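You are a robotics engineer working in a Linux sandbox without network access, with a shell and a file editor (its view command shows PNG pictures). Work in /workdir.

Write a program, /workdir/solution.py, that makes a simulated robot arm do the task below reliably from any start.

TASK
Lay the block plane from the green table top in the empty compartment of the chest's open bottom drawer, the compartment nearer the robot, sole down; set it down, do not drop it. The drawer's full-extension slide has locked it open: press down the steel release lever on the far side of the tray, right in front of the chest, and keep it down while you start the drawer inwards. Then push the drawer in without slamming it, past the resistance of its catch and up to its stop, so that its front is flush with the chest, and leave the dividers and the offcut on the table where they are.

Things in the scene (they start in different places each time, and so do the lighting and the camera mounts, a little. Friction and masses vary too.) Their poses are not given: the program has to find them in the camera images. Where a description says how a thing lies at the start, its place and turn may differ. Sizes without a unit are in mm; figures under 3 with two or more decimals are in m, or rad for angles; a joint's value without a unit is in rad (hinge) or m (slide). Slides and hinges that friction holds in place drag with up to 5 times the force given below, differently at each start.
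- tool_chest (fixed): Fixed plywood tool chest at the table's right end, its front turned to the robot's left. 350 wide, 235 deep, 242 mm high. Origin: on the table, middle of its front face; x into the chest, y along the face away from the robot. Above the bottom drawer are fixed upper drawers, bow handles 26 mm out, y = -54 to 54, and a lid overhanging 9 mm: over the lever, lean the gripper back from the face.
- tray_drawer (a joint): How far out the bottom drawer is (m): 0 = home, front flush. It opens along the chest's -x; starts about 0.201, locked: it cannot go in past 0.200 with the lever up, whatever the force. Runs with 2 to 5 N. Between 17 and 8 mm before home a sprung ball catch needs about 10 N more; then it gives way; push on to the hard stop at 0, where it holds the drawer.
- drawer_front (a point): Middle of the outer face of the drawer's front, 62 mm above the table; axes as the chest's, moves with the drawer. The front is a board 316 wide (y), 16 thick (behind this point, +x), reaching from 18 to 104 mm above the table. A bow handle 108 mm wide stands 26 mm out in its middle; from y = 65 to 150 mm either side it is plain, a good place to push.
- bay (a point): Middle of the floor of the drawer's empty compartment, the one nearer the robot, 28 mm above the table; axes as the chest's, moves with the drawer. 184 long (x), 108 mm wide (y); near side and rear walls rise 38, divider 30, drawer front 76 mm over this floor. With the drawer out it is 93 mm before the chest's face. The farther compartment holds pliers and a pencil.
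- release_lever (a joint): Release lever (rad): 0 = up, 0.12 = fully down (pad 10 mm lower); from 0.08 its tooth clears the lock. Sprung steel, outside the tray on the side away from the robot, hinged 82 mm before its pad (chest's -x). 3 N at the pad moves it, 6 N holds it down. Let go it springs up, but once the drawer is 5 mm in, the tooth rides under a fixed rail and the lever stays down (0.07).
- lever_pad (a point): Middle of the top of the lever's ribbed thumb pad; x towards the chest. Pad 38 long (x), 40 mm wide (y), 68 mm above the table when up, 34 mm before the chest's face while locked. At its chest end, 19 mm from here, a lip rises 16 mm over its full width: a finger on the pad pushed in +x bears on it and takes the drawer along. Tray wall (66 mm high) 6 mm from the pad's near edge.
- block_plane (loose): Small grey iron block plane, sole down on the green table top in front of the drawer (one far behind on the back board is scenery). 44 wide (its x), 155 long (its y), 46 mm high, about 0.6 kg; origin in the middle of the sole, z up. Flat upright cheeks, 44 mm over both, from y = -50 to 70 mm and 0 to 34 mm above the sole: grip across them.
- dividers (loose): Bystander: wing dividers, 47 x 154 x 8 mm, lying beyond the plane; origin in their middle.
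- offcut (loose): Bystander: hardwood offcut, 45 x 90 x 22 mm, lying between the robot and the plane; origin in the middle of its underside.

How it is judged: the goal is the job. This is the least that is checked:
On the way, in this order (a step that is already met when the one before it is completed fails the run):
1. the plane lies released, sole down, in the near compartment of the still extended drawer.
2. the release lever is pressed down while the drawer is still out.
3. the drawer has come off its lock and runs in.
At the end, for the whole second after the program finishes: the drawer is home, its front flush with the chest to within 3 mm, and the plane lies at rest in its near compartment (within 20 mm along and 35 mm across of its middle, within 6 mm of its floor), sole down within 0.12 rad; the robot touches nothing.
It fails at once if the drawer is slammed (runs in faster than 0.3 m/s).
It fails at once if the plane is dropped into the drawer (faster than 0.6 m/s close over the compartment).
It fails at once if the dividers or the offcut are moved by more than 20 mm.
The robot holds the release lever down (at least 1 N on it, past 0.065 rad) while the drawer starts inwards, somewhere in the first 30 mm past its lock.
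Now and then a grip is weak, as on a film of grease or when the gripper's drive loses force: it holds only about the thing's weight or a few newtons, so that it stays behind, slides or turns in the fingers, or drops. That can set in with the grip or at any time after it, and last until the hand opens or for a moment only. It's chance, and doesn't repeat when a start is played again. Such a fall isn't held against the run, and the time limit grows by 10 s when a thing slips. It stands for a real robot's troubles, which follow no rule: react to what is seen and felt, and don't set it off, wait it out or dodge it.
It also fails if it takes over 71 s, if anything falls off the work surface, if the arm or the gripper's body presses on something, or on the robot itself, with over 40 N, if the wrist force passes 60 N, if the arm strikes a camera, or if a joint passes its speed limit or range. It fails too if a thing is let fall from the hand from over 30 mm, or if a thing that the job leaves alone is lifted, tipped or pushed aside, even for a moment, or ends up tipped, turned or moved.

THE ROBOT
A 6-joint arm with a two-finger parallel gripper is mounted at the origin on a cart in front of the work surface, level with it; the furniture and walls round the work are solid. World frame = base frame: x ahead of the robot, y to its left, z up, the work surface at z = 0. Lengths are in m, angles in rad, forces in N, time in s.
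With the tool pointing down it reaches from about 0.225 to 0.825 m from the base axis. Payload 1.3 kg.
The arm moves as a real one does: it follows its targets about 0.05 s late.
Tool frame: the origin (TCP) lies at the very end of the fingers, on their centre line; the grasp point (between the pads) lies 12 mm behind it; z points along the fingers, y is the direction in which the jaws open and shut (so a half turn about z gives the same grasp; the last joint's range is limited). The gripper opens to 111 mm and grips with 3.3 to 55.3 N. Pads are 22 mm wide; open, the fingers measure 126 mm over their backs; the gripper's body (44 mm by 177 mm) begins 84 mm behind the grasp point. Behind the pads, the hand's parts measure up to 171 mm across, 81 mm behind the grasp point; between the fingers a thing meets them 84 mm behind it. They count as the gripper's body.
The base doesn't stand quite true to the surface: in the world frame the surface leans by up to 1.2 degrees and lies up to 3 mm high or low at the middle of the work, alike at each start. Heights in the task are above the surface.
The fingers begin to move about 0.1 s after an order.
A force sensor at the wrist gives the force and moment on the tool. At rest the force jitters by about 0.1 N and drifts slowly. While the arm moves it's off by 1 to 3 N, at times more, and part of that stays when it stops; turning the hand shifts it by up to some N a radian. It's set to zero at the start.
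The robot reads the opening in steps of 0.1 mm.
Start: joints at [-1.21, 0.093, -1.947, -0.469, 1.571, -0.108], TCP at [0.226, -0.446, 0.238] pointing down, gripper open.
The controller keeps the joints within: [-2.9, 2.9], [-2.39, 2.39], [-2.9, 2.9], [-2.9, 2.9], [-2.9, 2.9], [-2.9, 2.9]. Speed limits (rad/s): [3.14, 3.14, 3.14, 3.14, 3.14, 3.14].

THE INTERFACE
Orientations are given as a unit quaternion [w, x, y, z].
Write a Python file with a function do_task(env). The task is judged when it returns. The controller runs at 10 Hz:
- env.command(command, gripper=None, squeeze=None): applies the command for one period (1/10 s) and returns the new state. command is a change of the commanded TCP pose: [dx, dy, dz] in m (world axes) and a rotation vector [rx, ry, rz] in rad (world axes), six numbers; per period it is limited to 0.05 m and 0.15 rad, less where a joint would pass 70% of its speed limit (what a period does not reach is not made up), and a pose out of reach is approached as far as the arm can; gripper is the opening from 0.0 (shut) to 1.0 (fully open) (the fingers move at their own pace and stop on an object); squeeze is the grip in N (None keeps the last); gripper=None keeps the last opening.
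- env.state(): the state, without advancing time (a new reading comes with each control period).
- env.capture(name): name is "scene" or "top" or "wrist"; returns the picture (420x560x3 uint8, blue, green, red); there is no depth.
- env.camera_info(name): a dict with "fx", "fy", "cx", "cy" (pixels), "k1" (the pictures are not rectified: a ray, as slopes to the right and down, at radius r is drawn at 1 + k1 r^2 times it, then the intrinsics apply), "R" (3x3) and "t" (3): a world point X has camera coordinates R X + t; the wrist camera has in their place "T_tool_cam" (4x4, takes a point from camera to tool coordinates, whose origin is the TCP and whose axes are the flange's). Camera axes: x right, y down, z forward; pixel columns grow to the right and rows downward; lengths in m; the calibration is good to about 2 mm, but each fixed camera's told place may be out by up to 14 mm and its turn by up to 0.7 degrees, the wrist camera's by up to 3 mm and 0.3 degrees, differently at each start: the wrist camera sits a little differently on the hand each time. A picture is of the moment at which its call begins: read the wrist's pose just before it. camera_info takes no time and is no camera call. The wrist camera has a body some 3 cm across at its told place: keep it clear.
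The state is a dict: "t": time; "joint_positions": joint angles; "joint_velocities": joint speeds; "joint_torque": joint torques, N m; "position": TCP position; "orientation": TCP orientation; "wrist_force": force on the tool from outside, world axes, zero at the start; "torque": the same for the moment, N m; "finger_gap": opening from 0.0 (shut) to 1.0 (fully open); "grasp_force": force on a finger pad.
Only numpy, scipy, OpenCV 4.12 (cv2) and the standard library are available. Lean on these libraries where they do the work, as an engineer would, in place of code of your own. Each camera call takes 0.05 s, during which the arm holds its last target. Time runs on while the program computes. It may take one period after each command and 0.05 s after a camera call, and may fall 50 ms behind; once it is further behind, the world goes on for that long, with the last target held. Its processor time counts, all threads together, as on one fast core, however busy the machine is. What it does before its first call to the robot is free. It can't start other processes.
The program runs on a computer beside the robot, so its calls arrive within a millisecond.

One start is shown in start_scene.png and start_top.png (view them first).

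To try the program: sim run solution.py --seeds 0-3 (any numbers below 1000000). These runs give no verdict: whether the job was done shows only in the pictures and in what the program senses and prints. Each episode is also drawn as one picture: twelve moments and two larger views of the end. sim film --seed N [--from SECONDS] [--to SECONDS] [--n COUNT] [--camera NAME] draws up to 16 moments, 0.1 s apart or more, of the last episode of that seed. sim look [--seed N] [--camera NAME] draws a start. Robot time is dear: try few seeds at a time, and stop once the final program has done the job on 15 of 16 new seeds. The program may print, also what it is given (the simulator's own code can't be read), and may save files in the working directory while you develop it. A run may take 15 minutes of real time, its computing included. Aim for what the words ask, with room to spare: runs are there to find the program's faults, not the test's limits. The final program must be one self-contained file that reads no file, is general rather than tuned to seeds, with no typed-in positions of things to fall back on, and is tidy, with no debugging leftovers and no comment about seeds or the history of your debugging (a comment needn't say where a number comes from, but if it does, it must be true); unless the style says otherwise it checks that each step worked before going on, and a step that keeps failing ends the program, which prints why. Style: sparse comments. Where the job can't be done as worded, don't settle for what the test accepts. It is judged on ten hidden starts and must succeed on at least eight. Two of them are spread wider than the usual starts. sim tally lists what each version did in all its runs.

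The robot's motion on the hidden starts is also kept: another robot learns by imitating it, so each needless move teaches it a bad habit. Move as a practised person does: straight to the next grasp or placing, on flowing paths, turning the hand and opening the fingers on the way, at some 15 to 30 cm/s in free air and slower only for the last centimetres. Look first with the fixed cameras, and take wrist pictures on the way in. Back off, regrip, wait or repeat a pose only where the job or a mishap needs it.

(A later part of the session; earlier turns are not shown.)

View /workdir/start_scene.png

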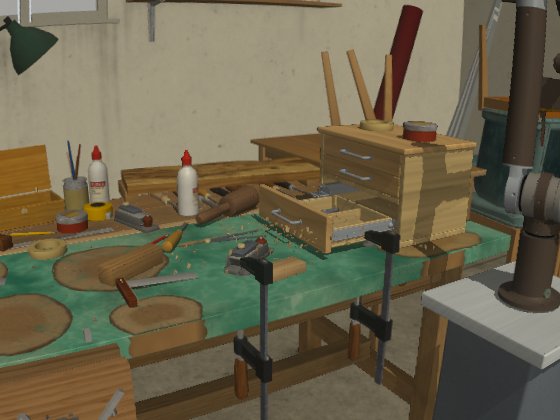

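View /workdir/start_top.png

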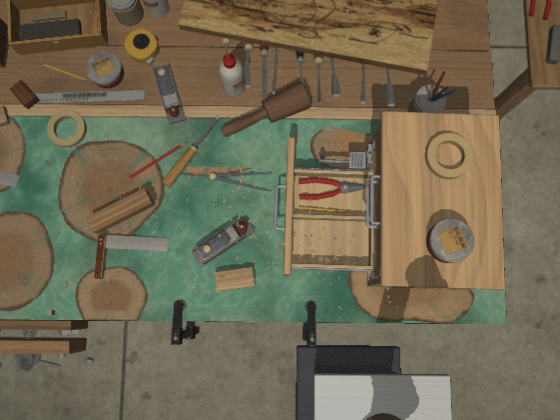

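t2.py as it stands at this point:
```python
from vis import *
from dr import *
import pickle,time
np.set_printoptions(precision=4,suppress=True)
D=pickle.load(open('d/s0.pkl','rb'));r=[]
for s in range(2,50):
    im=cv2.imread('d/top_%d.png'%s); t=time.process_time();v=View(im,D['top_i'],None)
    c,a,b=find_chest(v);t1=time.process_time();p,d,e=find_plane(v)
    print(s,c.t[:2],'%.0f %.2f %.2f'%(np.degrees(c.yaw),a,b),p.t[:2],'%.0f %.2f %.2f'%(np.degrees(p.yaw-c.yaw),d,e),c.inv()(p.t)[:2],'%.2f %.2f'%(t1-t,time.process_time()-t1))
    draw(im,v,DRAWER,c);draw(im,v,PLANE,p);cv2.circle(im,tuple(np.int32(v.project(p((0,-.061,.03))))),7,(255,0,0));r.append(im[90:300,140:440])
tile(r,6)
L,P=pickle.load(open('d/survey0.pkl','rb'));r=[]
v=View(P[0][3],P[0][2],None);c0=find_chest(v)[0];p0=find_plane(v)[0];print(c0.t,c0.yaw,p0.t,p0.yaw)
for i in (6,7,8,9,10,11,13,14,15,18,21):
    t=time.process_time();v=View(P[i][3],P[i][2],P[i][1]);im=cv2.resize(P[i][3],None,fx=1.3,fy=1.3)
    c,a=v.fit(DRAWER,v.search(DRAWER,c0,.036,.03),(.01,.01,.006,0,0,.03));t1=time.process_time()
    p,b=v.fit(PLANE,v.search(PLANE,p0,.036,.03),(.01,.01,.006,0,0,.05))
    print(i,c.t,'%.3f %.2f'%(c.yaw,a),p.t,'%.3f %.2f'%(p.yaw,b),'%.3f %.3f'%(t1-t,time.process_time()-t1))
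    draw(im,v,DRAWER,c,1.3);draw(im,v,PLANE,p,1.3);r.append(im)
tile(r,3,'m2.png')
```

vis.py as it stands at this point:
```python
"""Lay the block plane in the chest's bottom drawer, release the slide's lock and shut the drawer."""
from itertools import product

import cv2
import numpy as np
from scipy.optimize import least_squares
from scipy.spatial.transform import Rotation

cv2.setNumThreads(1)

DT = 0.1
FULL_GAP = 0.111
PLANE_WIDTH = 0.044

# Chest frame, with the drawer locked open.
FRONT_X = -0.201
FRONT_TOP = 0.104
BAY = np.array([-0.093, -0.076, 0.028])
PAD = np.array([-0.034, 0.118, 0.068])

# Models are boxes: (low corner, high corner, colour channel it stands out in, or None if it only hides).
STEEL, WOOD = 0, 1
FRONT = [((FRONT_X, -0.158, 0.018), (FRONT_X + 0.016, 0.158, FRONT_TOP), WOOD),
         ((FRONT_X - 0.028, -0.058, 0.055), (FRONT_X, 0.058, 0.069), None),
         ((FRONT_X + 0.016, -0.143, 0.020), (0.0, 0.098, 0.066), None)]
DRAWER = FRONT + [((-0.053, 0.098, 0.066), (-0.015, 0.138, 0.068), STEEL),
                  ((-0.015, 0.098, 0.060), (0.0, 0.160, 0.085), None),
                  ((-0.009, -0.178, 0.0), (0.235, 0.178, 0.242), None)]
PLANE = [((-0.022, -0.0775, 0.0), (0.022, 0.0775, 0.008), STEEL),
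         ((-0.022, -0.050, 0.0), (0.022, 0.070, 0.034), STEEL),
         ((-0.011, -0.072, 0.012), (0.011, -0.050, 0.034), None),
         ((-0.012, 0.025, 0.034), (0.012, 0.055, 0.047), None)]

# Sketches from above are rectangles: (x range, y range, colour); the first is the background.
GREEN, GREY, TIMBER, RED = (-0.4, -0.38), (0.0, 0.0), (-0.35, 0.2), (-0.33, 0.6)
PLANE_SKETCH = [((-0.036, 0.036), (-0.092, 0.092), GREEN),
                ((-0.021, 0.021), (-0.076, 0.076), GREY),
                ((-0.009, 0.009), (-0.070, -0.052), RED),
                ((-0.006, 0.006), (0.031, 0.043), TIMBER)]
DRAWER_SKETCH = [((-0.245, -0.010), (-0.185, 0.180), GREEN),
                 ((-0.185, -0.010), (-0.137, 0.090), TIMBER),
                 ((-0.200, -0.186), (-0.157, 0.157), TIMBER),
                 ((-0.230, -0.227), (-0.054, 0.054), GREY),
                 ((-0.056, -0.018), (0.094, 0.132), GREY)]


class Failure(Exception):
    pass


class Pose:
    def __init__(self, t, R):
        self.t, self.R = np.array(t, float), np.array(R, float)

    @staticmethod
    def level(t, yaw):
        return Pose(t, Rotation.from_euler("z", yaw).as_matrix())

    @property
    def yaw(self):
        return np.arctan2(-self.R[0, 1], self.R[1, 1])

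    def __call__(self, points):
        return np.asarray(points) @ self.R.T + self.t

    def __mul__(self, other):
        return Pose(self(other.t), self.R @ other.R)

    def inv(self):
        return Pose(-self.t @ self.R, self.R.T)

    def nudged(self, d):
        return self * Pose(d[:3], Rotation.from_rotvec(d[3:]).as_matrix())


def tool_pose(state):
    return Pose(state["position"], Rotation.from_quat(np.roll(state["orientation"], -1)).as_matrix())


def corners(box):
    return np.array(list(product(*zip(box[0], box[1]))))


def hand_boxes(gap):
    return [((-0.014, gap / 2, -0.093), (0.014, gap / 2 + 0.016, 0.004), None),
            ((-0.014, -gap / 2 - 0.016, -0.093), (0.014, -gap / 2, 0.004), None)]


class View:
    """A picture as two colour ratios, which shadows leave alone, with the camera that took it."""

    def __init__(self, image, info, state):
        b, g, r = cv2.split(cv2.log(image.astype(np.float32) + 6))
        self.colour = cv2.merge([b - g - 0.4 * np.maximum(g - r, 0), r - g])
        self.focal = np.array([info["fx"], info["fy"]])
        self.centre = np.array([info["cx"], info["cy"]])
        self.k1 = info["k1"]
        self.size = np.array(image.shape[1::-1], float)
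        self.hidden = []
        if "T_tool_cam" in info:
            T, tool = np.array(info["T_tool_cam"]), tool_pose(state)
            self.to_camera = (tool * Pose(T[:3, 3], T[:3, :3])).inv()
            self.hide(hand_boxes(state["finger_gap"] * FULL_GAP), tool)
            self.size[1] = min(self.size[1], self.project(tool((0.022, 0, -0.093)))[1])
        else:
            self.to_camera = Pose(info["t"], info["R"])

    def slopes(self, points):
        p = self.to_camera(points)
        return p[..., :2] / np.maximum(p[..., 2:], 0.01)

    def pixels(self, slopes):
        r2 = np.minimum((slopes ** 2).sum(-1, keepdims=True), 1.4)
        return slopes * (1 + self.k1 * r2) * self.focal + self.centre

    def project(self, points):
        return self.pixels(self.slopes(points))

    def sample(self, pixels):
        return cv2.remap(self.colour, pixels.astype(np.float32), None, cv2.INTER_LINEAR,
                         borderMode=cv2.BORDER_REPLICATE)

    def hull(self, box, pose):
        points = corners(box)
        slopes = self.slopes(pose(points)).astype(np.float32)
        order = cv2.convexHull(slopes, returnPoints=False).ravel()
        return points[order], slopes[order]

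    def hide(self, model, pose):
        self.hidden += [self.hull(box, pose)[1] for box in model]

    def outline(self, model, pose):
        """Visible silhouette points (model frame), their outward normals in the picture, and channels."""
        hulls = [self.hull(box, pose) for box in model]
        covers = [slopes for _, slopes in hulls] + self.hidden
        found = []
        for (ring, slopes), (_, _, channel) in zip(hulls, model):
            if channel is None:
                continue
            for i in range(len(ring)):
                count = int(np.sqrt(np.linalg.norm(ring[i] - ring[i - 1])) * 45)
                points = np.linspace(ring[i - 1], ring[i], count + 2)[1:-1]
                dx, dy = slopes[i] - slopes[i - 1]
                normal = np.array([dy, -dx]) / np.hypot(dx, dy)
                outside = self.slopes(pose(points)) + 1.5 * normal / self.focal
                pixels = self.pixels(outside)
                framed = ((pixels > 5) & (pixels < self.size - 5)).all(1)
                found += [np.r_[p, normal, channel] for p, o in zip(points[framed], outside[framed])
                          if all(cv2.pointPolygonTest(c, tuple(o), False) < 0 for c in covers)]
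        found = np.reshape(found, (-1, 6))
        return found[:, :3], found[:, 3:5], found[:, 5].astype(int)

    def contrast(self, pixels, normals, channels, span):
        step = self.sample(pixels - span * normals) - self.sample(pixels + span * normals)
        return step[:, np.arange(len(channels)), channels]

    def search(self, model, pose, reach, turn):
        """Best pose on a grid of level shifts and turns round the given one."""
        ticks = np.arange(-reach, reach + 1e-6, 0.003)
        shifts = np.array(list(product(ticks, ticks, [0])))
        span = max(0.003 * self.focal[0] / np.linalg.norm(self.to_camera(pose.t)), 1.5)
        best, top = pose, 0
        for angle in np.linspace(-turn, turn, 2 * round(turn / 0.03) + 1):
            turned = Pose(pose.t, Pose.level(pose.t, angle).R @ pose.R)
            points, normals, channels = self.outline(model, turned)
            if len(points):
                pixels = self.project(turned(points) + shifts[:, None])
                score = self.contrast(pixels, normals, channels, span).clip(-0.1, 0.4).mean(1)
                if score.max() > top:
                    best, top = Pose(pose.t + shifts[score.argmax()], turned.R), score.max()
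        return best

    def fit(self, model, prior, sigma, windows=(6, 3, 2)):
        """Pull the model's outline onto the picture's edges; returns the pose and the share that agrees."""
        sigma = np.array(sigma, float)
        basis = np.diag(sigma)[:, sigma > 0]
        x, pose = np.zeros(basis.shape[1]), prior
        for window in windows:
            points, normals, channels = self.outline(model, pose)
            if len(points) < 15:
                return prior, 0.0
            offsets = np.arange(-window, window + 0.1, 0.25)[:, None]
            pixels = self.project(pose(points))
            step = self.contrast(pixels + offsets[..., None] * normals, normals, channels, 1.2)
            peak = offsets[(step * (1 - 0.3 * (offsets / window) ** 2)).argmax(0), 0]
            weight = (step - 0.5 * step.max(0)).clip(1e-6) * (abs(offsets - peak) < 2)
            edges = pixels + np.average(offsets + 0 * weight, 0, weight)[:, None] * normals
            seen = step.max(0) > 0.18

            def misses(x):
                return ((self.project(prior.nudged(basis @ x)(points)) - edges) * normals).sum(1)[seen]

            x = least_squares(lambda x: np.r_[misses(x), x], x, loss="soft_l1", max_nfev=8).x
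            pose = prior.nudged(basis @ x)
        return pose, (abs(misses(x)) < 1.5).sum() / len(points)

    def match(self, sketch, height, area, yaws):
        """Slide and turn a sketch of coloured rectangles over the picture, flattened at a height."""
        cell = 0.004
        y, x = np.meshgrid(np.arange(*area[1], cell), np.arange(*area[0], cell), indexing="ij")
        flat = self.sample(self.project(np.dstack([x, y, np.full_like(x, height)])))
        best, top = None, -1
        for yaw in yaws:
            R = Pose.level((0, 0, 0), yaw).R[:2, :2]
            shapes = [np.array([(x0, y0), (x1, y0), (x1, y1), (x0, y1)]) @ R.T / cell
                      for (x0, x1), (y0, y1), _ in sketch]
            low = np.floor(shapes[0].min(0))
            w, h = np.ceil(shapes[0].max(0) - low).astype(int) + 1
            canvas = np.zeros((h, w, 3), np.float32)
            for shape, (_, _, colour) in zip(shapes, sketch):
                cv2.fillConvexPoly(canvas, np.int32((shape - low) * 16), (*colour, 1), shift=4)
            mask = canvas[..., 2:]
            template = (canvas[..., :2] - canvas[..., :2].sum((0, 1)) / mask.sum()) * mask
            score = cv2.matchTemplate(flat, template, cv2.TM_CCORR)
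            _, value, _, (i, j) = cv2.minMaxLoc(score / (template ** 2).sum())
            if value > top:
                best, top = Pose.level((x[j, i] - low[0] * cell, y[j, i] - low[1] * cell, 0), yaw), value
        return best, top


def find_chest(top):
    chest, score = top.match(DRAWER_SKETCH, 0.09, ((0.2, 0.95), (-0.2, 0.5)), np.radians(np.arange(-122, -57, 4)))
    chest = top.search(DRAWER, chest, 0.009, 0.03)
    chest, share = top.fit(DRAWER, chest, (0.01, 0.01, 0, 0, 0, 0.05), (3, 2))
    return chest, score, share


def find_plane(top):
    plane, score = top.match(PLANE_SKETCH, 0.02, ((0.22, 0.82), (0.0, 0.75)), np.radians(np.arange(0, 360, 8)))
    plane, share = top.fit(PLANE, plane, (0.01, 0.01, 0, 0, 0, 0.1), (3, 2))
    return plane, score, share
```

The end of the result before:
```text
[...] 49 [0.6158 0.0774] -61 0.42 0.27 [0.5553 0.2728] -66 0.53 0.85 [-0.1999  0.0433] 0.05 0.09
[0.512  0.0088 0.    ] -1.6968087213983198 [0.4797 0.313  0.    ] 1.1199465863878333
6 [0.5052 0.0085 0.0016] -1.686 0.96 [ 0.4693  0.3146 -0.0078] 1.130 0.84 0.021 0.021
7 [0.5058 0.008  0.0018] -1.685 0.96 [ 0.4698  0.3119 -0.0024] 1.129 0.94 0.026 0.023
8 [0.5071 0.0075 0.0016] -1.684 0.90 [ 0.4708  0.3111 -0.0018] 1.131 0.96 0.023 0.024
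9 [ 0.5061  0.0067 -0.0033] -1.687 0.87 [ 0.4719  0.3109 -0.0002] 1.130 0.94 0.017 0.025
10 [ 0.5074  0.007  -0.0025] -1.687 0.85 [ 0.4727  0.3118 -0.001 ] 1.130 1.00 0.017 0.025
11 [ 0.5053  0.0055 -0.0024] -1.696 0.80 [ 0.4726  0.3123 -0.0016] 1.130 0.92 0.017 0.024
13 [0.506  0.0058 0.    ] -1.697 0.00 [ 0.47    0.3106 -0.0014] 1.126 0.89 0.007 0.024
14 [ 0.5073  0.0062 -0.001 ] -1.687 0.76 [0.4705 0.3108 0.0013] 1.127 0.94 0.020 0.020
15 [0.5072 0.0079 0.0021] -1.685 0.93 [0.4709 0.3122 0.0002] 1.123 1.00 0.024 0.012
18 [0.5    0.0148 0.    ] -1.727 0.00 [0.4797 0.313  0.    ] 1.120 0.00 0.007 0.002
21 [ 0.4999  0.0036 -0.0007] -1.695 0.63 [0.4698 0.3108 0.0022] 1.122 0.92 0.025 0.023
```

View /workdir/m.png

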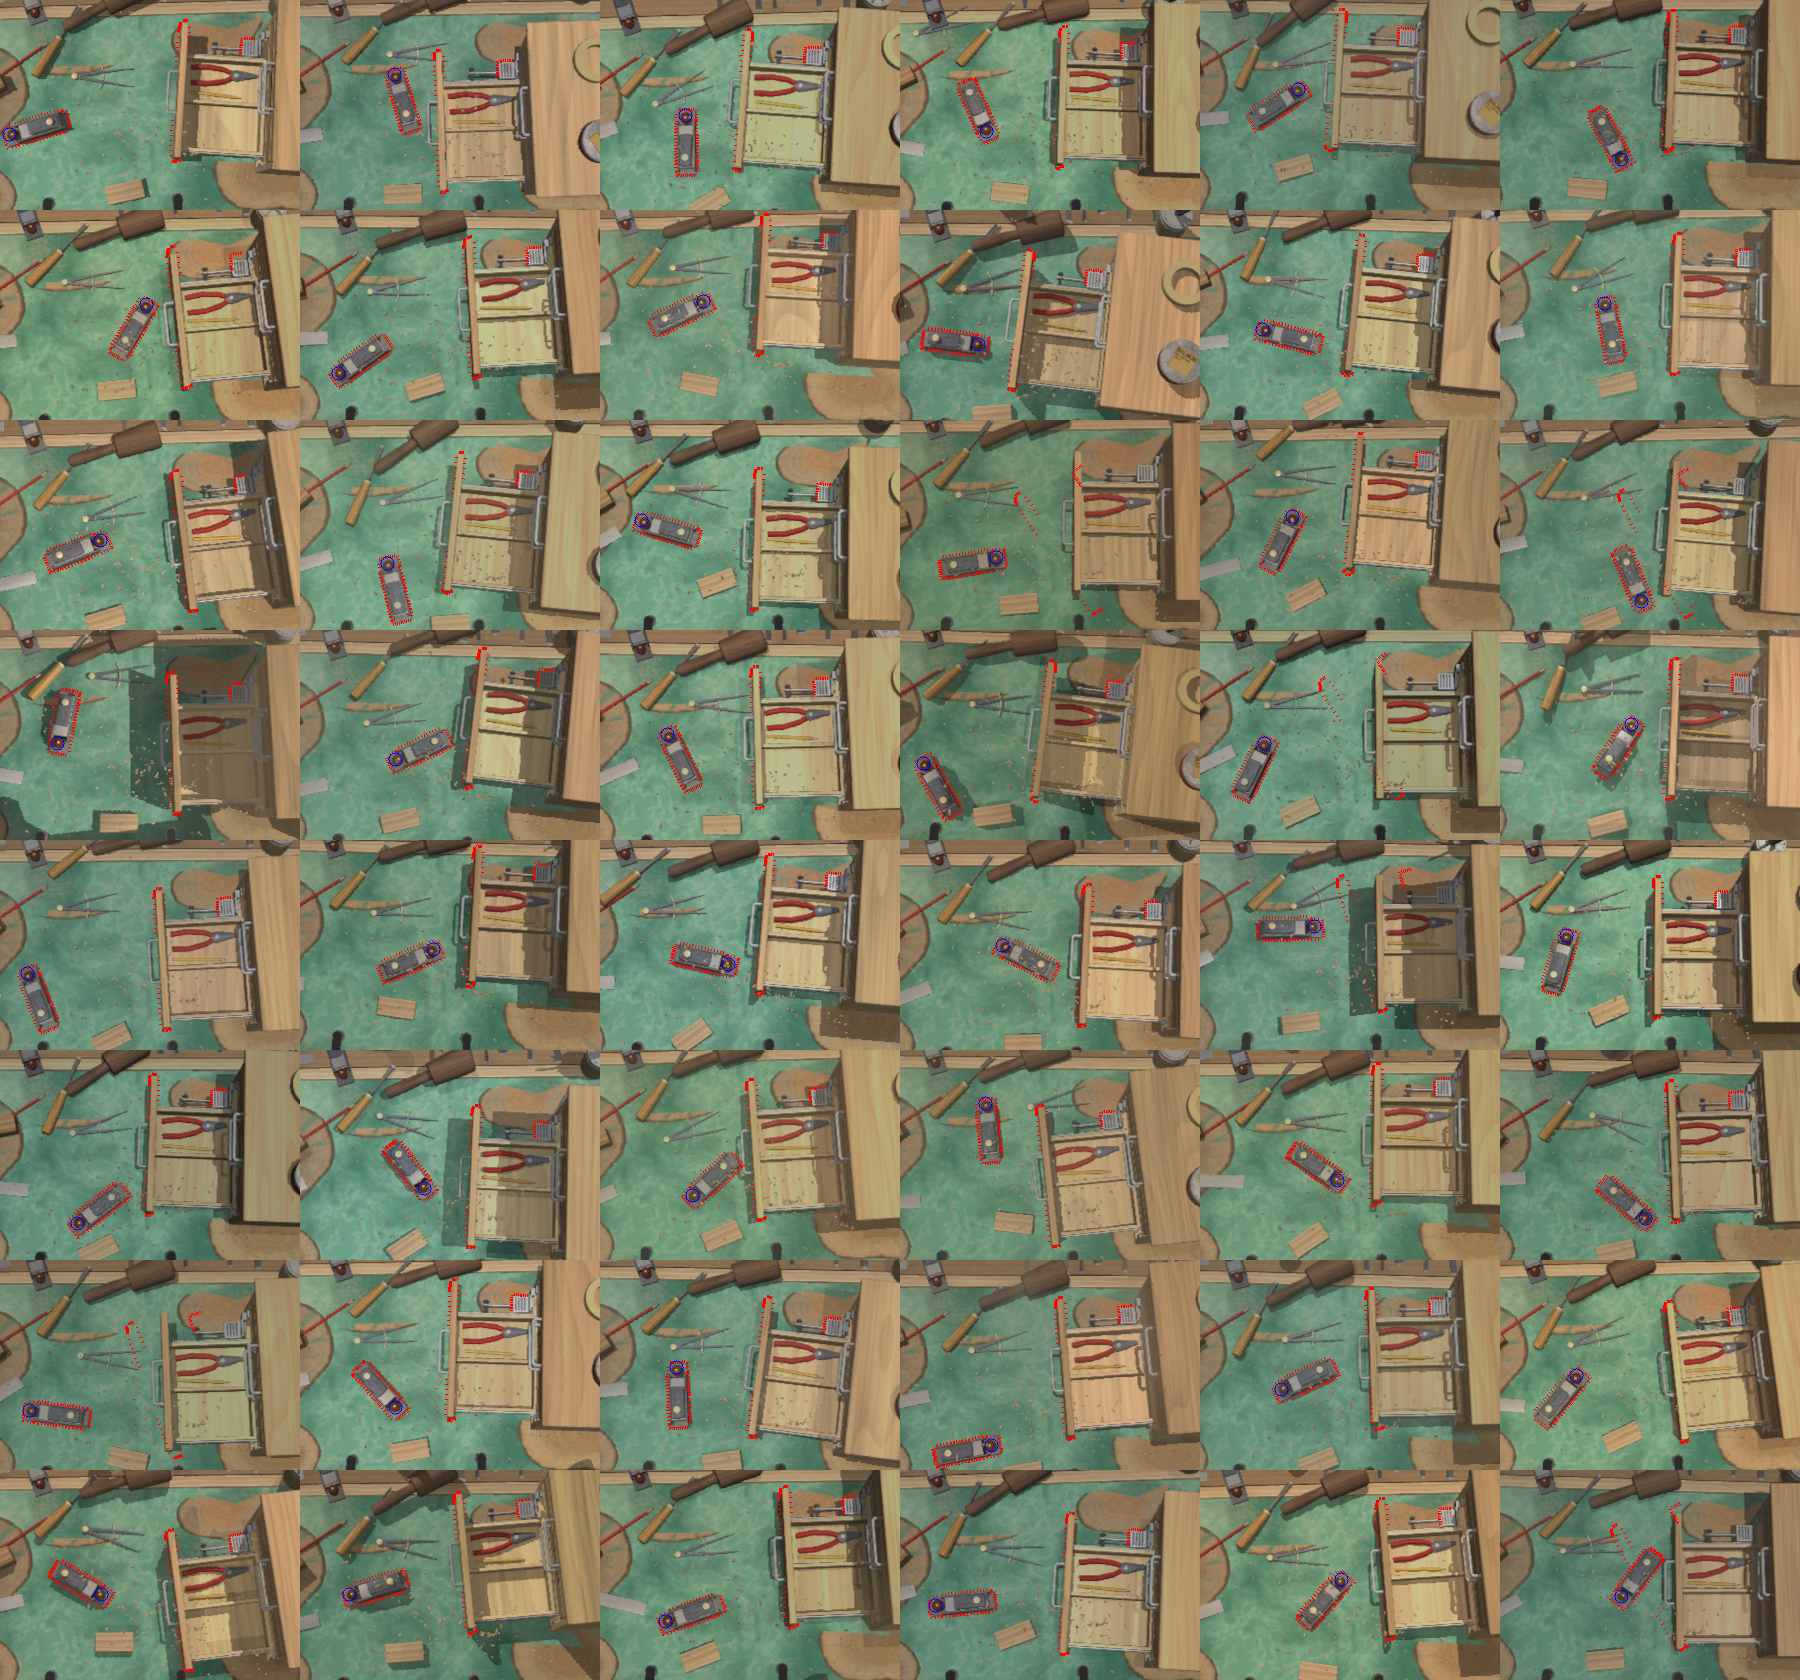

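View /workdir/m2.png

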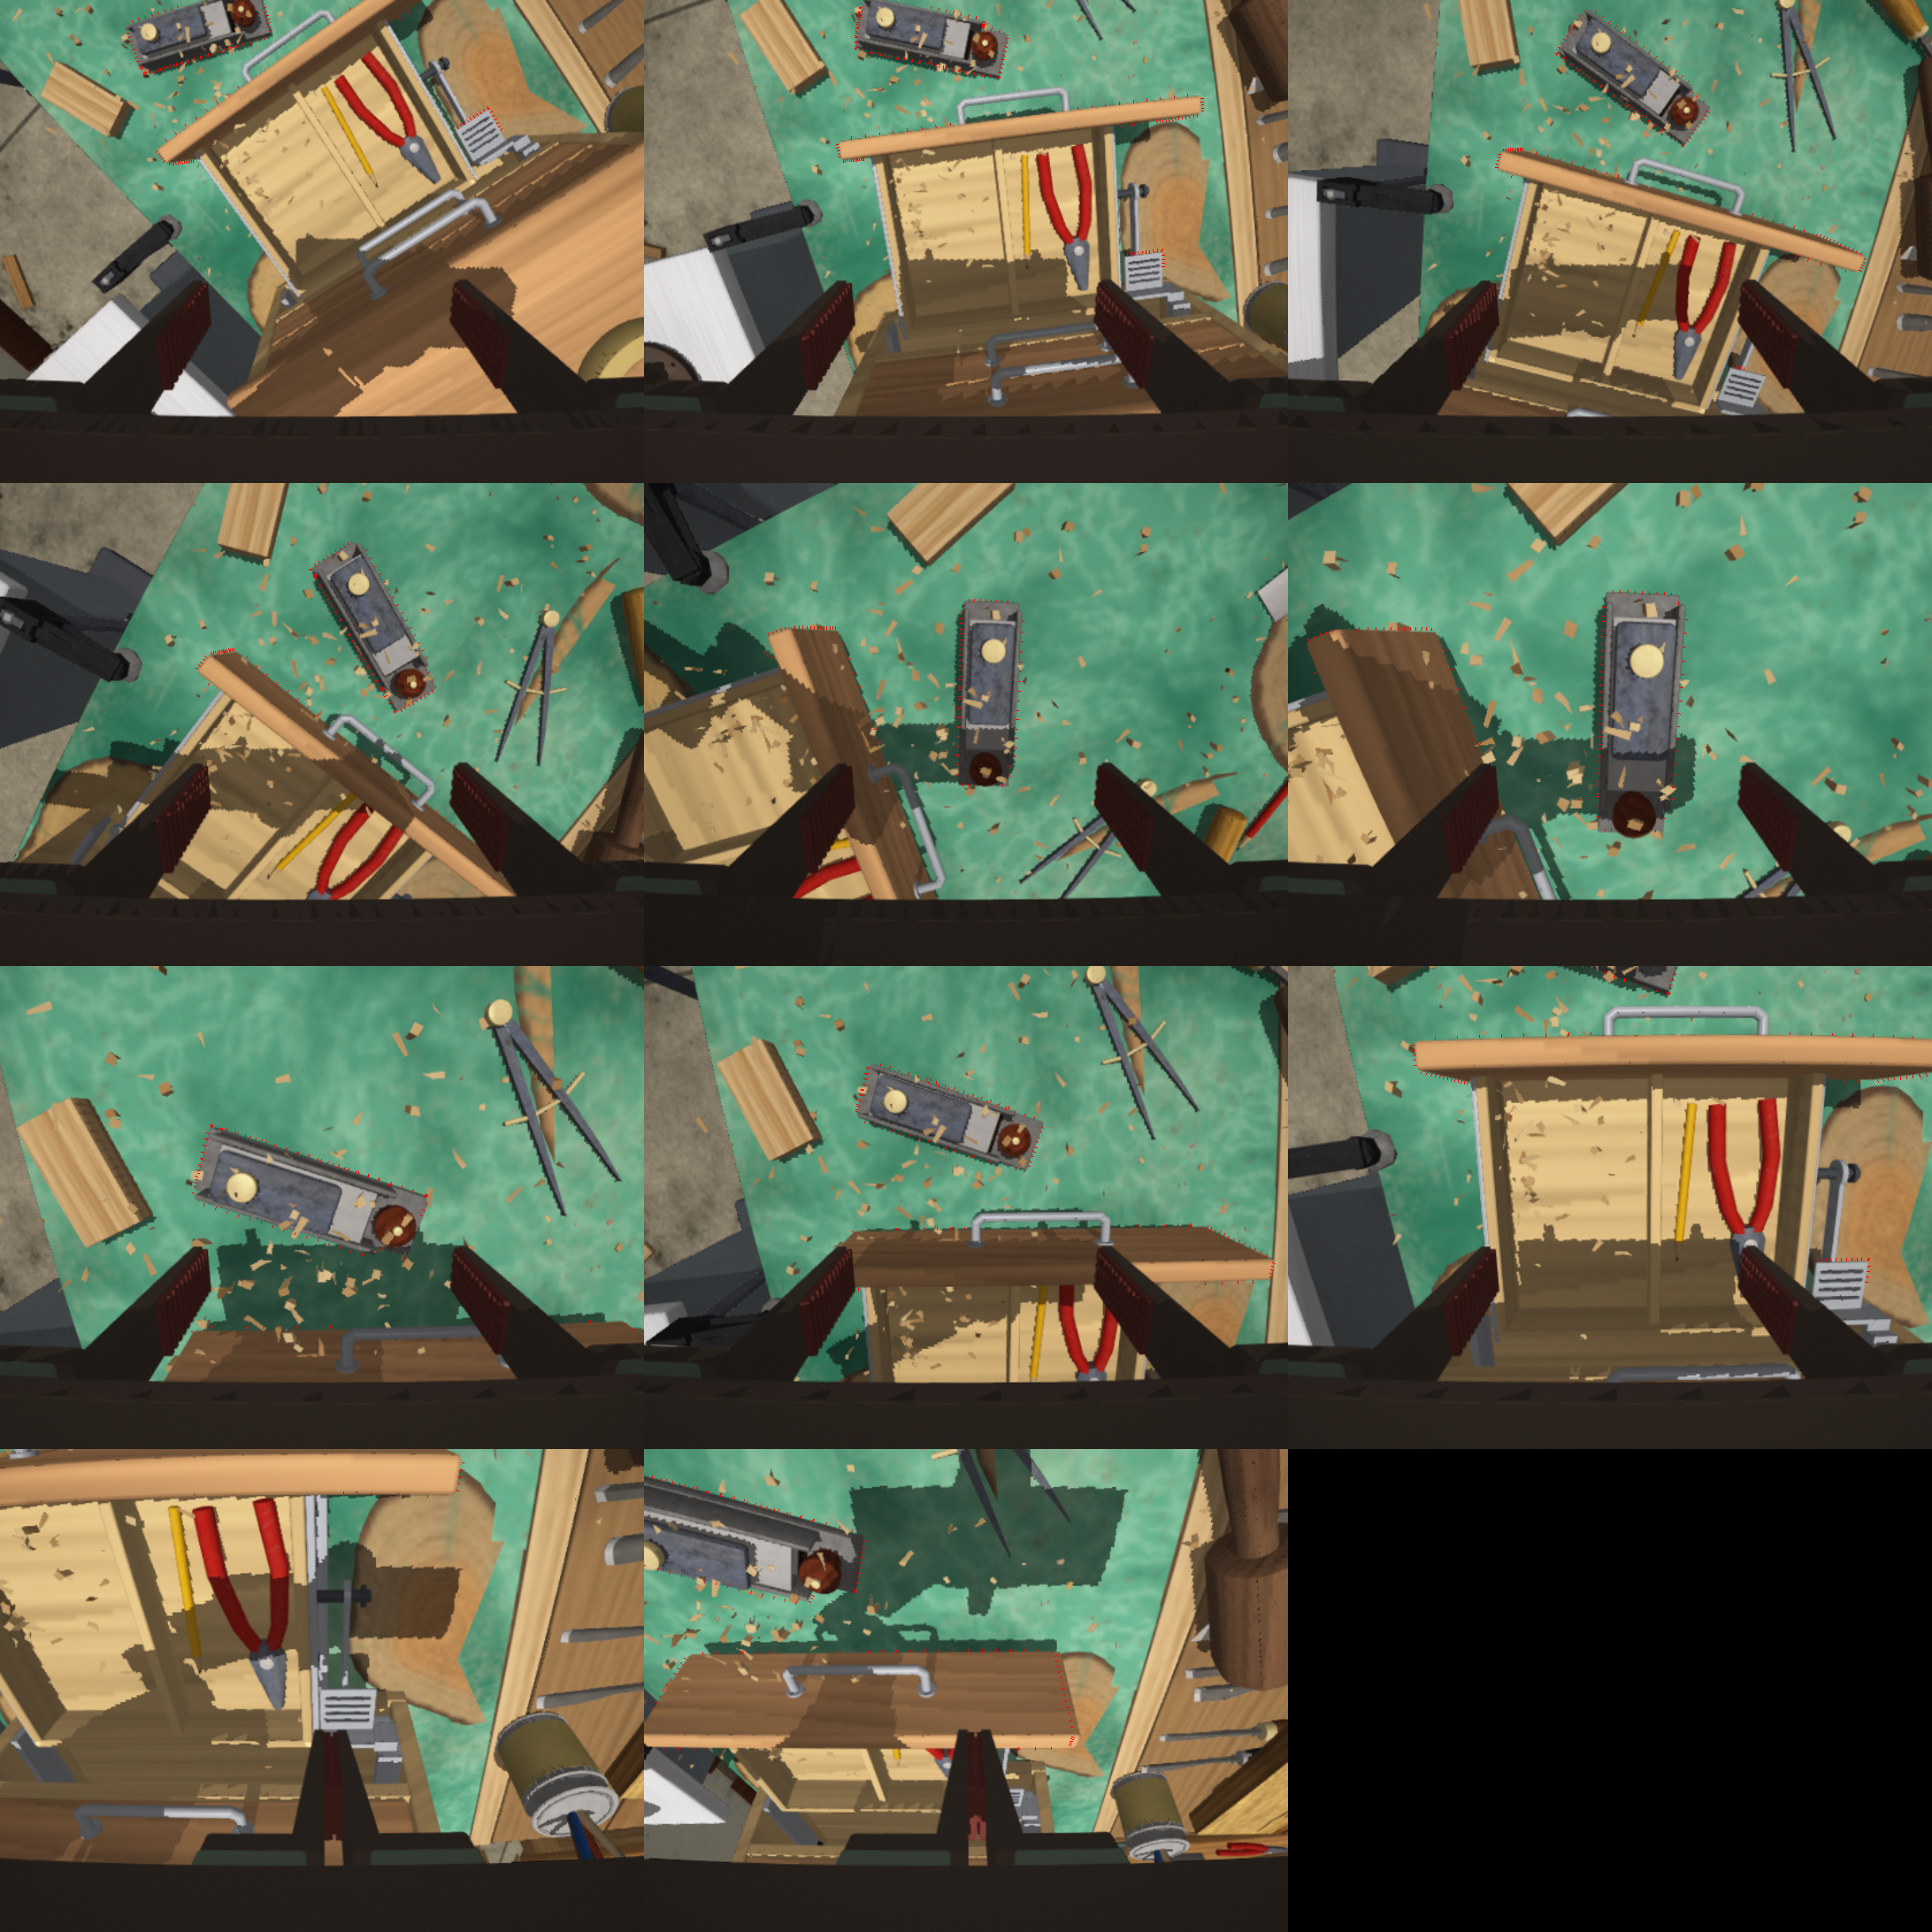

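```bash
cd /workdir; python3 - <<'E'
s=open('vis.py').read()
s=s.replace(''', None),
                  ((-0.009, -0.178, 0.0), (0.235, 0.178, 0.242), None)]''',', None)]')
s=s.replace('''height)])))
''','''height)])))
        flat -= cv2.GaussianBlur(flat, (0, 0), grain / cell)
''').replace("sketch, height, area, yaws)","sketch, height, grain, area, yaws)").replace("0.09, ((0.2,","0.09, 0.012, ((0.2,").replace("0.02, ((0.22","0.02, 0.03, ((0.22")
open('vis.py','w').write(s)
E
python3 t2.py
cat > mot.py <<'E'


def hand_rotation(yaw, lean):
    """Fingers down, camera side facing the yaw; lean tips the wrist over to that side."""
    return Rotation.from_euler("ZYX", [yaw, lean, np.pi])


class Arm:
    """Steers towards targets (x, y, z, yaw, lean) with bounded acceleration, so that moves run together."""

    SCALE = np.array([1, 1, 1, 0.17, 0.25])
    ACCELERATION = 0.8

    def __init__(self, env):
        self.env = env
        self.state = env.state()
        tool = self.tool
        yaw, lean, _ = Rotation.from_matrix(tool.R).as_euler("ZYX")
        self.target = np.r_[tool.t, yaw, lean]
        self.velocity = np.zeros(5)
        self.sent = tool.t, Rotation.from_matrix(tool.R)
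        self.opening, self.squeeze = FULL_GAP, 50.0

    @property
    def tool(self):
        return tool_pose(self.state)

    @property
    def force(self):
        return np.array(self.state["wrist_force"])

    @property
    def gap(self):
        return self.state["finger_gap"] * FULL_GAP

    def look(self, camera="wrist"):
        state = self.env.state()
        return View(self.env.capture(camera), self.env.camera_info(camera), state)

    def step(self, velocity=(0, 0, 0, 0, 0), free=False):
        self.velocity = np.array(velocity, float)
        self.target = self.target + self.velocity * DT
        position, rotation = self.target[:3], hand_rotation(*self.target[3:])
        shift, turn = position - self.sent[0], (rotation * self.sent[1].inv()).as_rotvec()
        self.state = self.env.command(np.r_[shift, turn], self.opening / FULL_GAP, self.squeeze)
        if free:
            # The controller's own target can't be read; in free air the hand shows it half a period late.
            tool = self.tool
            slant = (Rotation.from_matrix(tool.R) * rotation.inv()).as_rotvec()
            position = position + 0.12 * (tool.t - position + shift / 2)
            rotation = Rotation.from_rotvec(0.12 * (slant + turn / 2)) * rotation
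        self.sent = position, rotation

    def move(self, goal, speed=0.28, blend=0.0, exit_speed=0.0, until=None, free=True):
        """Head for the goal, handing over within blend of it; returns whether until() cut the move short."""
        while True:
            way = (goal - self.target) * self.SCALE
            distance = max(np.linalg.norm(way[:3]), np.linalg.norm(way[3:]))
            if distance <= max(blend, 0.0003):
                return False
            change = self.ACCELERATION * DT
            brake = 0.8 * change
            pace = min(speed, distance / DT,
                       np.sqrt((exit_speed + brake / 2) ** 2 + 2 * brake / DT * distance) - brake / 2)
            wish = way / distance * pace - self.velocity * self.SCALE
            self.step(self.velocity + wish * min(1, change / max(np.linalg.norm(wish), 1e-9)) / self.SCALE, free)
            if until and until():
                return True
E
cat > p2.py <<'E'


def do_task(env):
    np.set_printoptions(precision=4,suppress=True,linewidth=170)
    a=Arm(env); a.opening=0
    a.move(np.r_[.3,-.25,.33,-.4,0],blend=.05);a.move(np.r_[.42,.1,.32,1,0],blend=.05)
    for x,y in ((.42,.27),(.58,.44)):
        a.move(np.r_[x,y,.14,1.5,0],blend=.03)
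        a.move(np.r_[x,y,.018,1.5,0]); a.step(); f=a.force
        def u():
            print(a.target[:3],a.tool.t,(a.force-f).round(1)); return a.force[2]-f[2]>14
        a.move(np.r_[x,y,-.012,1.5,0],speed=.01,until=u,free=False)
        for i in range(3): a.step();u()
        a.move(np.r_[x,y,.14,1.5,0],blend=.03)
E
cat vis.py mot.py p2.py > probe2.py; sim run probe2.py --seeds 0
```

```text
2 [ 0.5688 -0.0197] -94 0.07 0.73 [0.5045 0.5159] -69 0.57 0.97 [-0.529  -0.1057] 0.06 0.09
3 [0.5181 0.0713] -88 0.09 0.91 [0.5745 0.3569] 195 0.50 0.86 [-0.2838  0.0647] 0.05 0.09
4 [0.5476 0.0661] -94 0.08 0.97 [0.4725 0.3946] 186 0.57 0.94 [-0.322  -0.0995] 0.05 0.09
5 [0.5587 0.024 ] -93 0.07 0.79 [0.5501 0.4163] 27 0.53 0.92 [-0.3912 -0.0298] 0.05 0.09
6 [0.5965 0.0772] -93 0.07 0.81 [0.5625 0.4148] 126 0.51 0.76 [-0.3355 -0.0509] 0.05 0.09
7 [0.5993 0.0028] -93 0.09 0.76 [0.4822 0.3382] 31 0.54 0.94 [-0.3291 -0.1338] 0.05 0.09
8 [ 0.5332 -0.0192] -84 0.06 0.41 [0.5301 0.2805] 144 0.55 0.95 [-0.2986  0.026 ] 0.05 0.09
9 [ 0.5763 -0.0016] -88 0.09 0.95 [0.4528 0.4555] -57 0.60 0.84 [-0.4618 -0.1046] 0.05 0.09
10 [0.6102 0.0219] -94 0.07 0.71 [0.5652 0.408 ] 119 0.50 0.91 [-0.3821 -0.071 ] 0.05 0.09
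11 [0.5148 0.1177] -97 0.10 0.95 [0.4959 0.4715] 90 0.58 0.99 [-0.3487 -0.0623] 0.05 0.09
12 [0.5525 0.0407] -96 0.09 0.64 [0.5084 0.3895] 262 0.60 0.91 [-0.3419 -0.0823] 0.06 0.09
13 [ 0.5542 -0.0112] -92 0.06 0.44 [0.5273 0.3379] 193 0.51 0.87 [-0.3477 -0.0408] 0.05 0.09
14 [ 0.5339 -0.0271] -84 0.06 0.85 [0.4987 0.4165] 105 0.55 0.84 [-0.4448  0.0139] 0.05 0.09
15 [0.5363 0.0412] -96 0.06 0.95 [0.4067 0.374 ] 200 0.53 0.92 [-0.3173 -0.1641] 0.05 0.09
16 [0.5074 0.0357] -93 0.08 0.87 [0.5506 0.4428] 256 0.63 0.99 [-0.4088  0.0218] 0.05 0.09
17 [ 0.5561 -0.0137] -91 0.06 0.83 [0.4687 0.4284] 100 0.50 0.85 [-0.4407 -0.0943] 0.05 0.09
18 [0.5839 0.0399] -95 0.08 0.79 [0.5235 0.4042] 160 0.59 0.93 [-0.3572 -0.0937] 0.05 0.09
19 [0.5324 0.0022] -94 0.06 0.64 [0.4318 0.2835] 26 0.48 0.83 [-0.2731 -0.1212] 0.05 0.09
20 [ 0.5358 -0.0056] -89 0.06 0.71 [0.5969 0.4508] -11 0.51 1.00 [-0.4548  0.0721] 0.05 0.09
21 [ 0.5655 -0.0081] -97 0.07 0.68 [0.5243 0.3151] -57 0.44 0.79 [-0.3152 -0.0826] 0.05 0.09
22 [0.5481 0.0336] -89 0.07 0.89 [0.505  0.4111] 206 0.60 0.96 [-0.378  -0.0378] 0.05 0.09
23 [0.5376 0.066 ] -97 0.07 0.80 [0.4385 0.5115] 218 0.60 0.97 [-0.4308 -0.1507] 0.05 0.09
24 [ 0.5499 -0.0174] -90 0.05 0.44 [0.4824 0.4702] 156 0.59 0.88 [-0.4874 -0.0694] 0.05 0.09
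25 [ 0.554  -0.0015] -93 0.06 0.89 [0.5329 0.3177] 150 0.45 0.60 [-0.3174 -0.04  ] 0.05 0.09
26 [0.5257 0.022 ] -87 0.08 0.92 [0.4335 0.5095] 200 0.58 0.96 [-0.4911 -0.0708] 0.05 0.09
27 [ 0.605  -0.0064] -94 0.08 0.65 [0.5227 0.3369] 118 0.58 0.80 [-0.3361 -0.108 ] 0.05 0.09
28 [0.5818 0.0165] -95 0.08 0.83 [0.5254 0.3519] 83 0.50 0.93 [-0.3287 -0.0873] 0.05 0.09
29 [ 0.5134 -0.0296] -94 0.06 0.64 [0.5283 0.2996] 246 0.55 0.94 [-0.3295 -0.0067] 0.05 0.09
30 [ 0.5569 -0.019 ] -90 0.05 0.76 [0.602  0.3877] 92 0.51 0.84 [-0.407  0.042] 0.05 0.09
31 [0.54   0.0344] -92 0.07 0.93 [0.5235 0.4578] 166 0.60 0.92 [-0.4228 -0.0279] 0.05 0.09
32 [0.5662 0.0471] -93 0.09 0.96 [0.4322 0.3648] -49 0.62 0.93 [-0.3107 -0.1495] 0.05 0.09
33 [ 0.4877 -0.0039] -94 0.08 0.91 [0.5262 0.339 ] 41 0.51 0.90 [-0.3446  0.0173] 0.05 0.10
34 [0.5754 0.0368] -87 0.05 0.95 [0.5012 0.332 ] -51 0.46 0.51 [-0.2991 -0.056 ] 0.05 0.09
35 [0.5193 0.0558] -85 0.07 0.93 [0.6248 0.3912] 181 0.45 0.77 [-0.3239  0.1368] 0.06 0.09
36 [ 0.5952 -0.0123] -92 0.07 0.75 [0.5316 0.319 ] 235 0.45 0.88 [-0.3295 -0.0724] 0.05 0.09
37 [ 0.5638 -0.0037] -89 0.09 0.97 [0.4455 0.2986] 48 0.58 0.94 [-0.3048 -0.1118] 0.05 0.09
38 [0.5187 0.0113] -88 0.06 0.96 [0.4417 0.4659] 261 0.53 0.97 [-0.4565 -0.0647] 0.05 0.09
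39 [0.5791 0.0444] -92 0.08 0.96 [0.5011 0.4104] 44 0.61 0.96 [-0.3629 -0.0917] 0.06 0.09
40 [0.5203 0.0273] -98 0.08 0.97 [0.4905 0.4142] 191 0.55 0.91 [-0.3796 -0.0805] 0.05 0.09
41 [0.5554 0.0153] -86 0.09 0.97 [0.3563 0.4393] 97 0.54 0.96 [-0.436  -0.1713] 0.06 0.09
42 [ 0.5739 -0.0028] -90 0.07 0.81 [0.5253 0.3491] -65 0.45 0.54 [-0.3522 -0.0467] 0.05 0.09
43 [ 0.5537 -0.0103] -84 0.06 0.96 [0.4842 0.454 ] 136 0.56 0.95 [-0.4689 -0.0246] 0.05 0.09
44 [ 0.514  -0.0162] -83 0.08 0.93 [0.5411 0.4087] 52 0.60 1.00 [-0.4185  0.0783] 0.05 0.09
45 [0.597  0.0155] -85 0.09 0.91 [0.5287 0.4214] -78 0.56 0.91 [-0.4105 -0.031 ] 0.05 0.09
46 [ 0.6017 -0.0401] -87 0.07 0.87 [0.4679 0.383 ] -73 0.61 0.95 [-0.4286 -0.1146] 0.05 0.09
47 [0.517 0.01 ] -94 0.09 0.92 [0.492  0.4529] -81 0.65 0.98 [-0.4401 -0.055 ] 0.05 0.09
48 [ 0.5739 -0.0319] -87 0.08 0.72 [0.5016 0.3021] 136 0.57 0.87 [-0.337  -0.0566] 0.05 0.09
49 [ 0.5335 -0.015 ] -91 0.06 0.89 [0.5553 0.2728] -36 0.46 0.85 [-0.288   0.0185] 0.05 0.09
[0.5121 0.0088 0.    ] -1.6967011054926535 [0.4797 0.313  0.    ] 1.1199465863878333
6 [0.5052 0.0085 0.0016] -1.686 0.96 [ 0.4693  0.3146 -0.0078] 1.130 0.84 0.020 0.021
7 [0.5059 0.008  0.0019] -1.684 0.96 [ 0.4698  0.3119 -0.0024] 1.129 0.94 0.027 0.023
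8 [0.5071 0.0075 0.0016] -1.684 0.90 [ 0.4708  0.3111 -0.0018] 1.131 0.96 0.021 0.026
9 [ 0.5061  0.0067 -0.0033] -1.687 0.87 [ 0.4719  0.3109 -0.0002] 1.130 0.94 0.017 0.025
10 [ 0.5074  0.007  -0.0025] -1.687 0.85 [ 0.4727  0.3118 -0.001 ] 1.130 1.00 0.016 0.024
11 [ 0.5053  0.0055 -0.0024] -1.696 0.80 [ 0.4726  0.3123 -0.0016] 1.130 0.92 0.017 0.024
13 [0.5061 0.0058 0.    ] -1.697 0.00 [ 0.47    0.3106 -0.0014] 1.126 0.89 0.007 0.024
14 [ 0.5073  0.0062 -0.001 ] -1.687 0.76 [0.4705 0.3108 0.0013] 1.127 0.94 0.020 0.020
15 [0.5072 0.0079 0.0021] -1.685 0.94 [0.4709 0.3122 0.0002] 1.123 1.00 0.024 0.012
18 [0.5064 0.0081 0.0054] -1.678 0.78 [0.4797 0.313  0.    ] 1.120 0.00 0.017 0.002
21 [ 0.4999  0.0036 -0.0007] -1.695 0.63 [0.4698 0.3108 0.0022] 1.122 0.92 0.026 0.021
seed 0: ran (13.6 s)
  peaks (forces smoothed over 0.04 s; joint_speed as a share of its limit): {'wrist_N': 19.63, 'joint_speed': 0.31}
  printed:
    [0.42  0.27  0.017] [0.4216 0.27   0.0191] [-0.4  0.9  0.8]
    [0.42  0.27  0.016] [0.4219 0.2698 0.0179] [0.2 0.2 0.9]
    [0.42  0.27  0.015] [0.4216 0.2693 0.0164] [0.3 0.2 1. ]
    [0.42  0.27  0.014] [0.4215 0.2692 0.0152] [0.3 0.3 1. ]
    [0.42  0.27  0.013] [0.4214 0.2693 0.0141] [-0.1  0.4  0.9]
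    [0.42  0.27  0.012] [0.4215 0.2693 0.0131] [0.3 0.3 0.8]
    [0.42  0.27  0.011] [0.4214 0.2694 0.012 ] [0.3 0.5 0.9]
    [0.42 0.27 0.01] [0.4214 0.2693 0.011 ] [0.  0.3 1. ]
    [0.42  0.27  0.009] [0.4215 0.2694 0.0101] [0.2 0.3 0.7]
    [0.42  0.27  0.008] [0.4215 0.2694 0.0091] [0.3 0.3 0.9]
    [0.42  0.27  0.007] [0.4215 0.2693 0.008 ] [0.2 0.3 0.9]
    [0.42  0.27  0.006] [0.4215 0.2694 0.0071] [-0.   0.3  0.7]
    [0.42  0.27  0.005] [0.4215 0.2694 0.0061] [0.  0.1 0.7]
    [0.42  0.27  0.004] [0.4214 0.2695 0.0051] [0.4 0.3 0.7]
    [0.42  0.27  0.003] [0.4214 0.2694 0.004 ] [0.  0.6 0.6]
    [0.42  0.27  0.002] [0.4214 0.2695 0.0031] [-0.   0.2  0.8]
    [0.42  0.27  0.001] [0.4214 0.2694 0.0021] [0.1 0.2 0.9]
    [ 0.42  0.27 -0.  ] [0.4214 0.2694 0.0011] [0.1 0.3 1. ]
    [ 0.42   0.27  -0.001] [0.4214 0.2695 0.0002] [-1.6 -0.5  4.5]
    [ 0.42   0.27  -0.002] [0.4215 0.2695 0.0001] [-5.4 -2.4 10.9]
    [ 0.42   0.27  -0.003] [0.4215 0.2695 0.    ] [-7.1 -4.2 15.6]
    [ 0.42   0.27  -0.003] [0.4215 0.2695 0.    ] [-8.6 -4.4 17.3]
    [ 0.42   0.27  -0.003] [0.4215 0.2695 0.    ] [-8.1 -4.7 16.7]
    [ 0.42   0.27  -0.003] [0.4215 0.2695 0.    ] [-8.3 -4.7 16.8]
    [0.58  0.44  0.017] [0.581  0.4421 0.0216] [-0.4 -0.3 -0.3]
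    [0.58  0.44  0.016] [0.5815 0.442  0.0211] [-0.2 -0.2  0.2]
    [0.58  0.44  0.015] [0.5817 0.4417 0.0199] [-0.4 -0.1 -0.1]
    [0.58  0.44  0.014] [0.5819 0.4416 0.019 ] [-0.  -0.2 -0. ]
    [0.58  0.44  0.013] [0.5816 0.4413 0.0175] [-0.2 -0.3 -0.2]
    [0.58  0.44  0.012] [0.5816 0.4413 0.0164] [-0.1 -0.1  0.1]
    [0.58  0.44  0.011] [0.5816 0.4413 0.0155] [-0.3 -0.1 -0.1]
    [0.58 0.44 0.01] [0.5816 0.4413 0.0144] [ 0.1 -0.3  0.3]
    [0.58  0.44  0.009] [0.5815 0.4413 0.0134] [-0.1 -0.2  0. ]
    [0.58  0.44  0.008] [0.5816 0.4413 0.0124] [-0.1 -0.1 -0. ]
    [0.58  0.44  0.007] [0.5816 0.4413 0.0114] [-0.3  0.  -0.1]
    [0.58  0.44  0.006] [0.5816 0.4413 0.0104] [-0.1 -0.1 -0. ]
    [0.58  0.44  0.005] [0.5816 0.4413 0.0094] [-0.1 -0.2  0.1]
    [0.58  0.44  0.004] [0.5816 0.4413 0.0084] [-0.2 -0.1 -0. ]
    [0.58  0.44  0.003] [0.5816 0.4414 0.0074] [-0.1 -0.3  0.2]
    [0.58  0.44  0.002] [0.5816 0.4413 0.0065] [-0.3  0.   0.1]
    [0.58  0.44  0.001] [0.5816 0.4413 0.0054] [-0.1 -0.1  0.2]
    [ 0.58  0.44 -0.  ] [0.5816 0.4413 0.0044] [ 0.1 -0.1  0.2]
    [ 0.58   0.44  -0.001] [0.5816 0.4413 0.0034] [ 0.2 -0.2  0.2]
    [ 0.58   0.44  -0.002] [0.5816 0.4413 0.0024] [-0.4 -0.3  0. ]
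    [ 0.58   0.44  -0.003] [0.5819 0.4416 0.002 ] [-1.  -0.6  3.2]
    [ 0.58   0.44  -0.004] [0.5819 0.4416 0.002 ] [-3.4 -2.2  4.8]
    [ 0.58   0.44  -0.005] [0.582  0.4416 0.0019] [-7.  -4.8  9.3]
    [ 0.58   0.44  -0.006] [0.5822 0.4419 0.0019] [-5.5 -3.6  6.2]
    [ 0.58   0.44  -0.007] [0.5828 0.4423 0.0019] [-7.4 -5.  12.3]
    [ 0.58   0.44  -0.008] [0.5829 0.4423 0.0019] [-10.   -6.9  15.1]
    [ 0.58   0.44  -0.008] [0.5828 0.4423 0.0018] [-10.6  -7.3  15.5]
    [ 0.58   0.44  -0.008] [0.5829 0.4423 0.0018] [-10.6  -7.4  15.6]
    [ 0.58   0.44  -0.008] [0.5828 0.4423 0.0018] [-10.6  -7.4  15.5]
seed 0 drawn, picture: /workdir/pics/film_4_0.png
1 run
```

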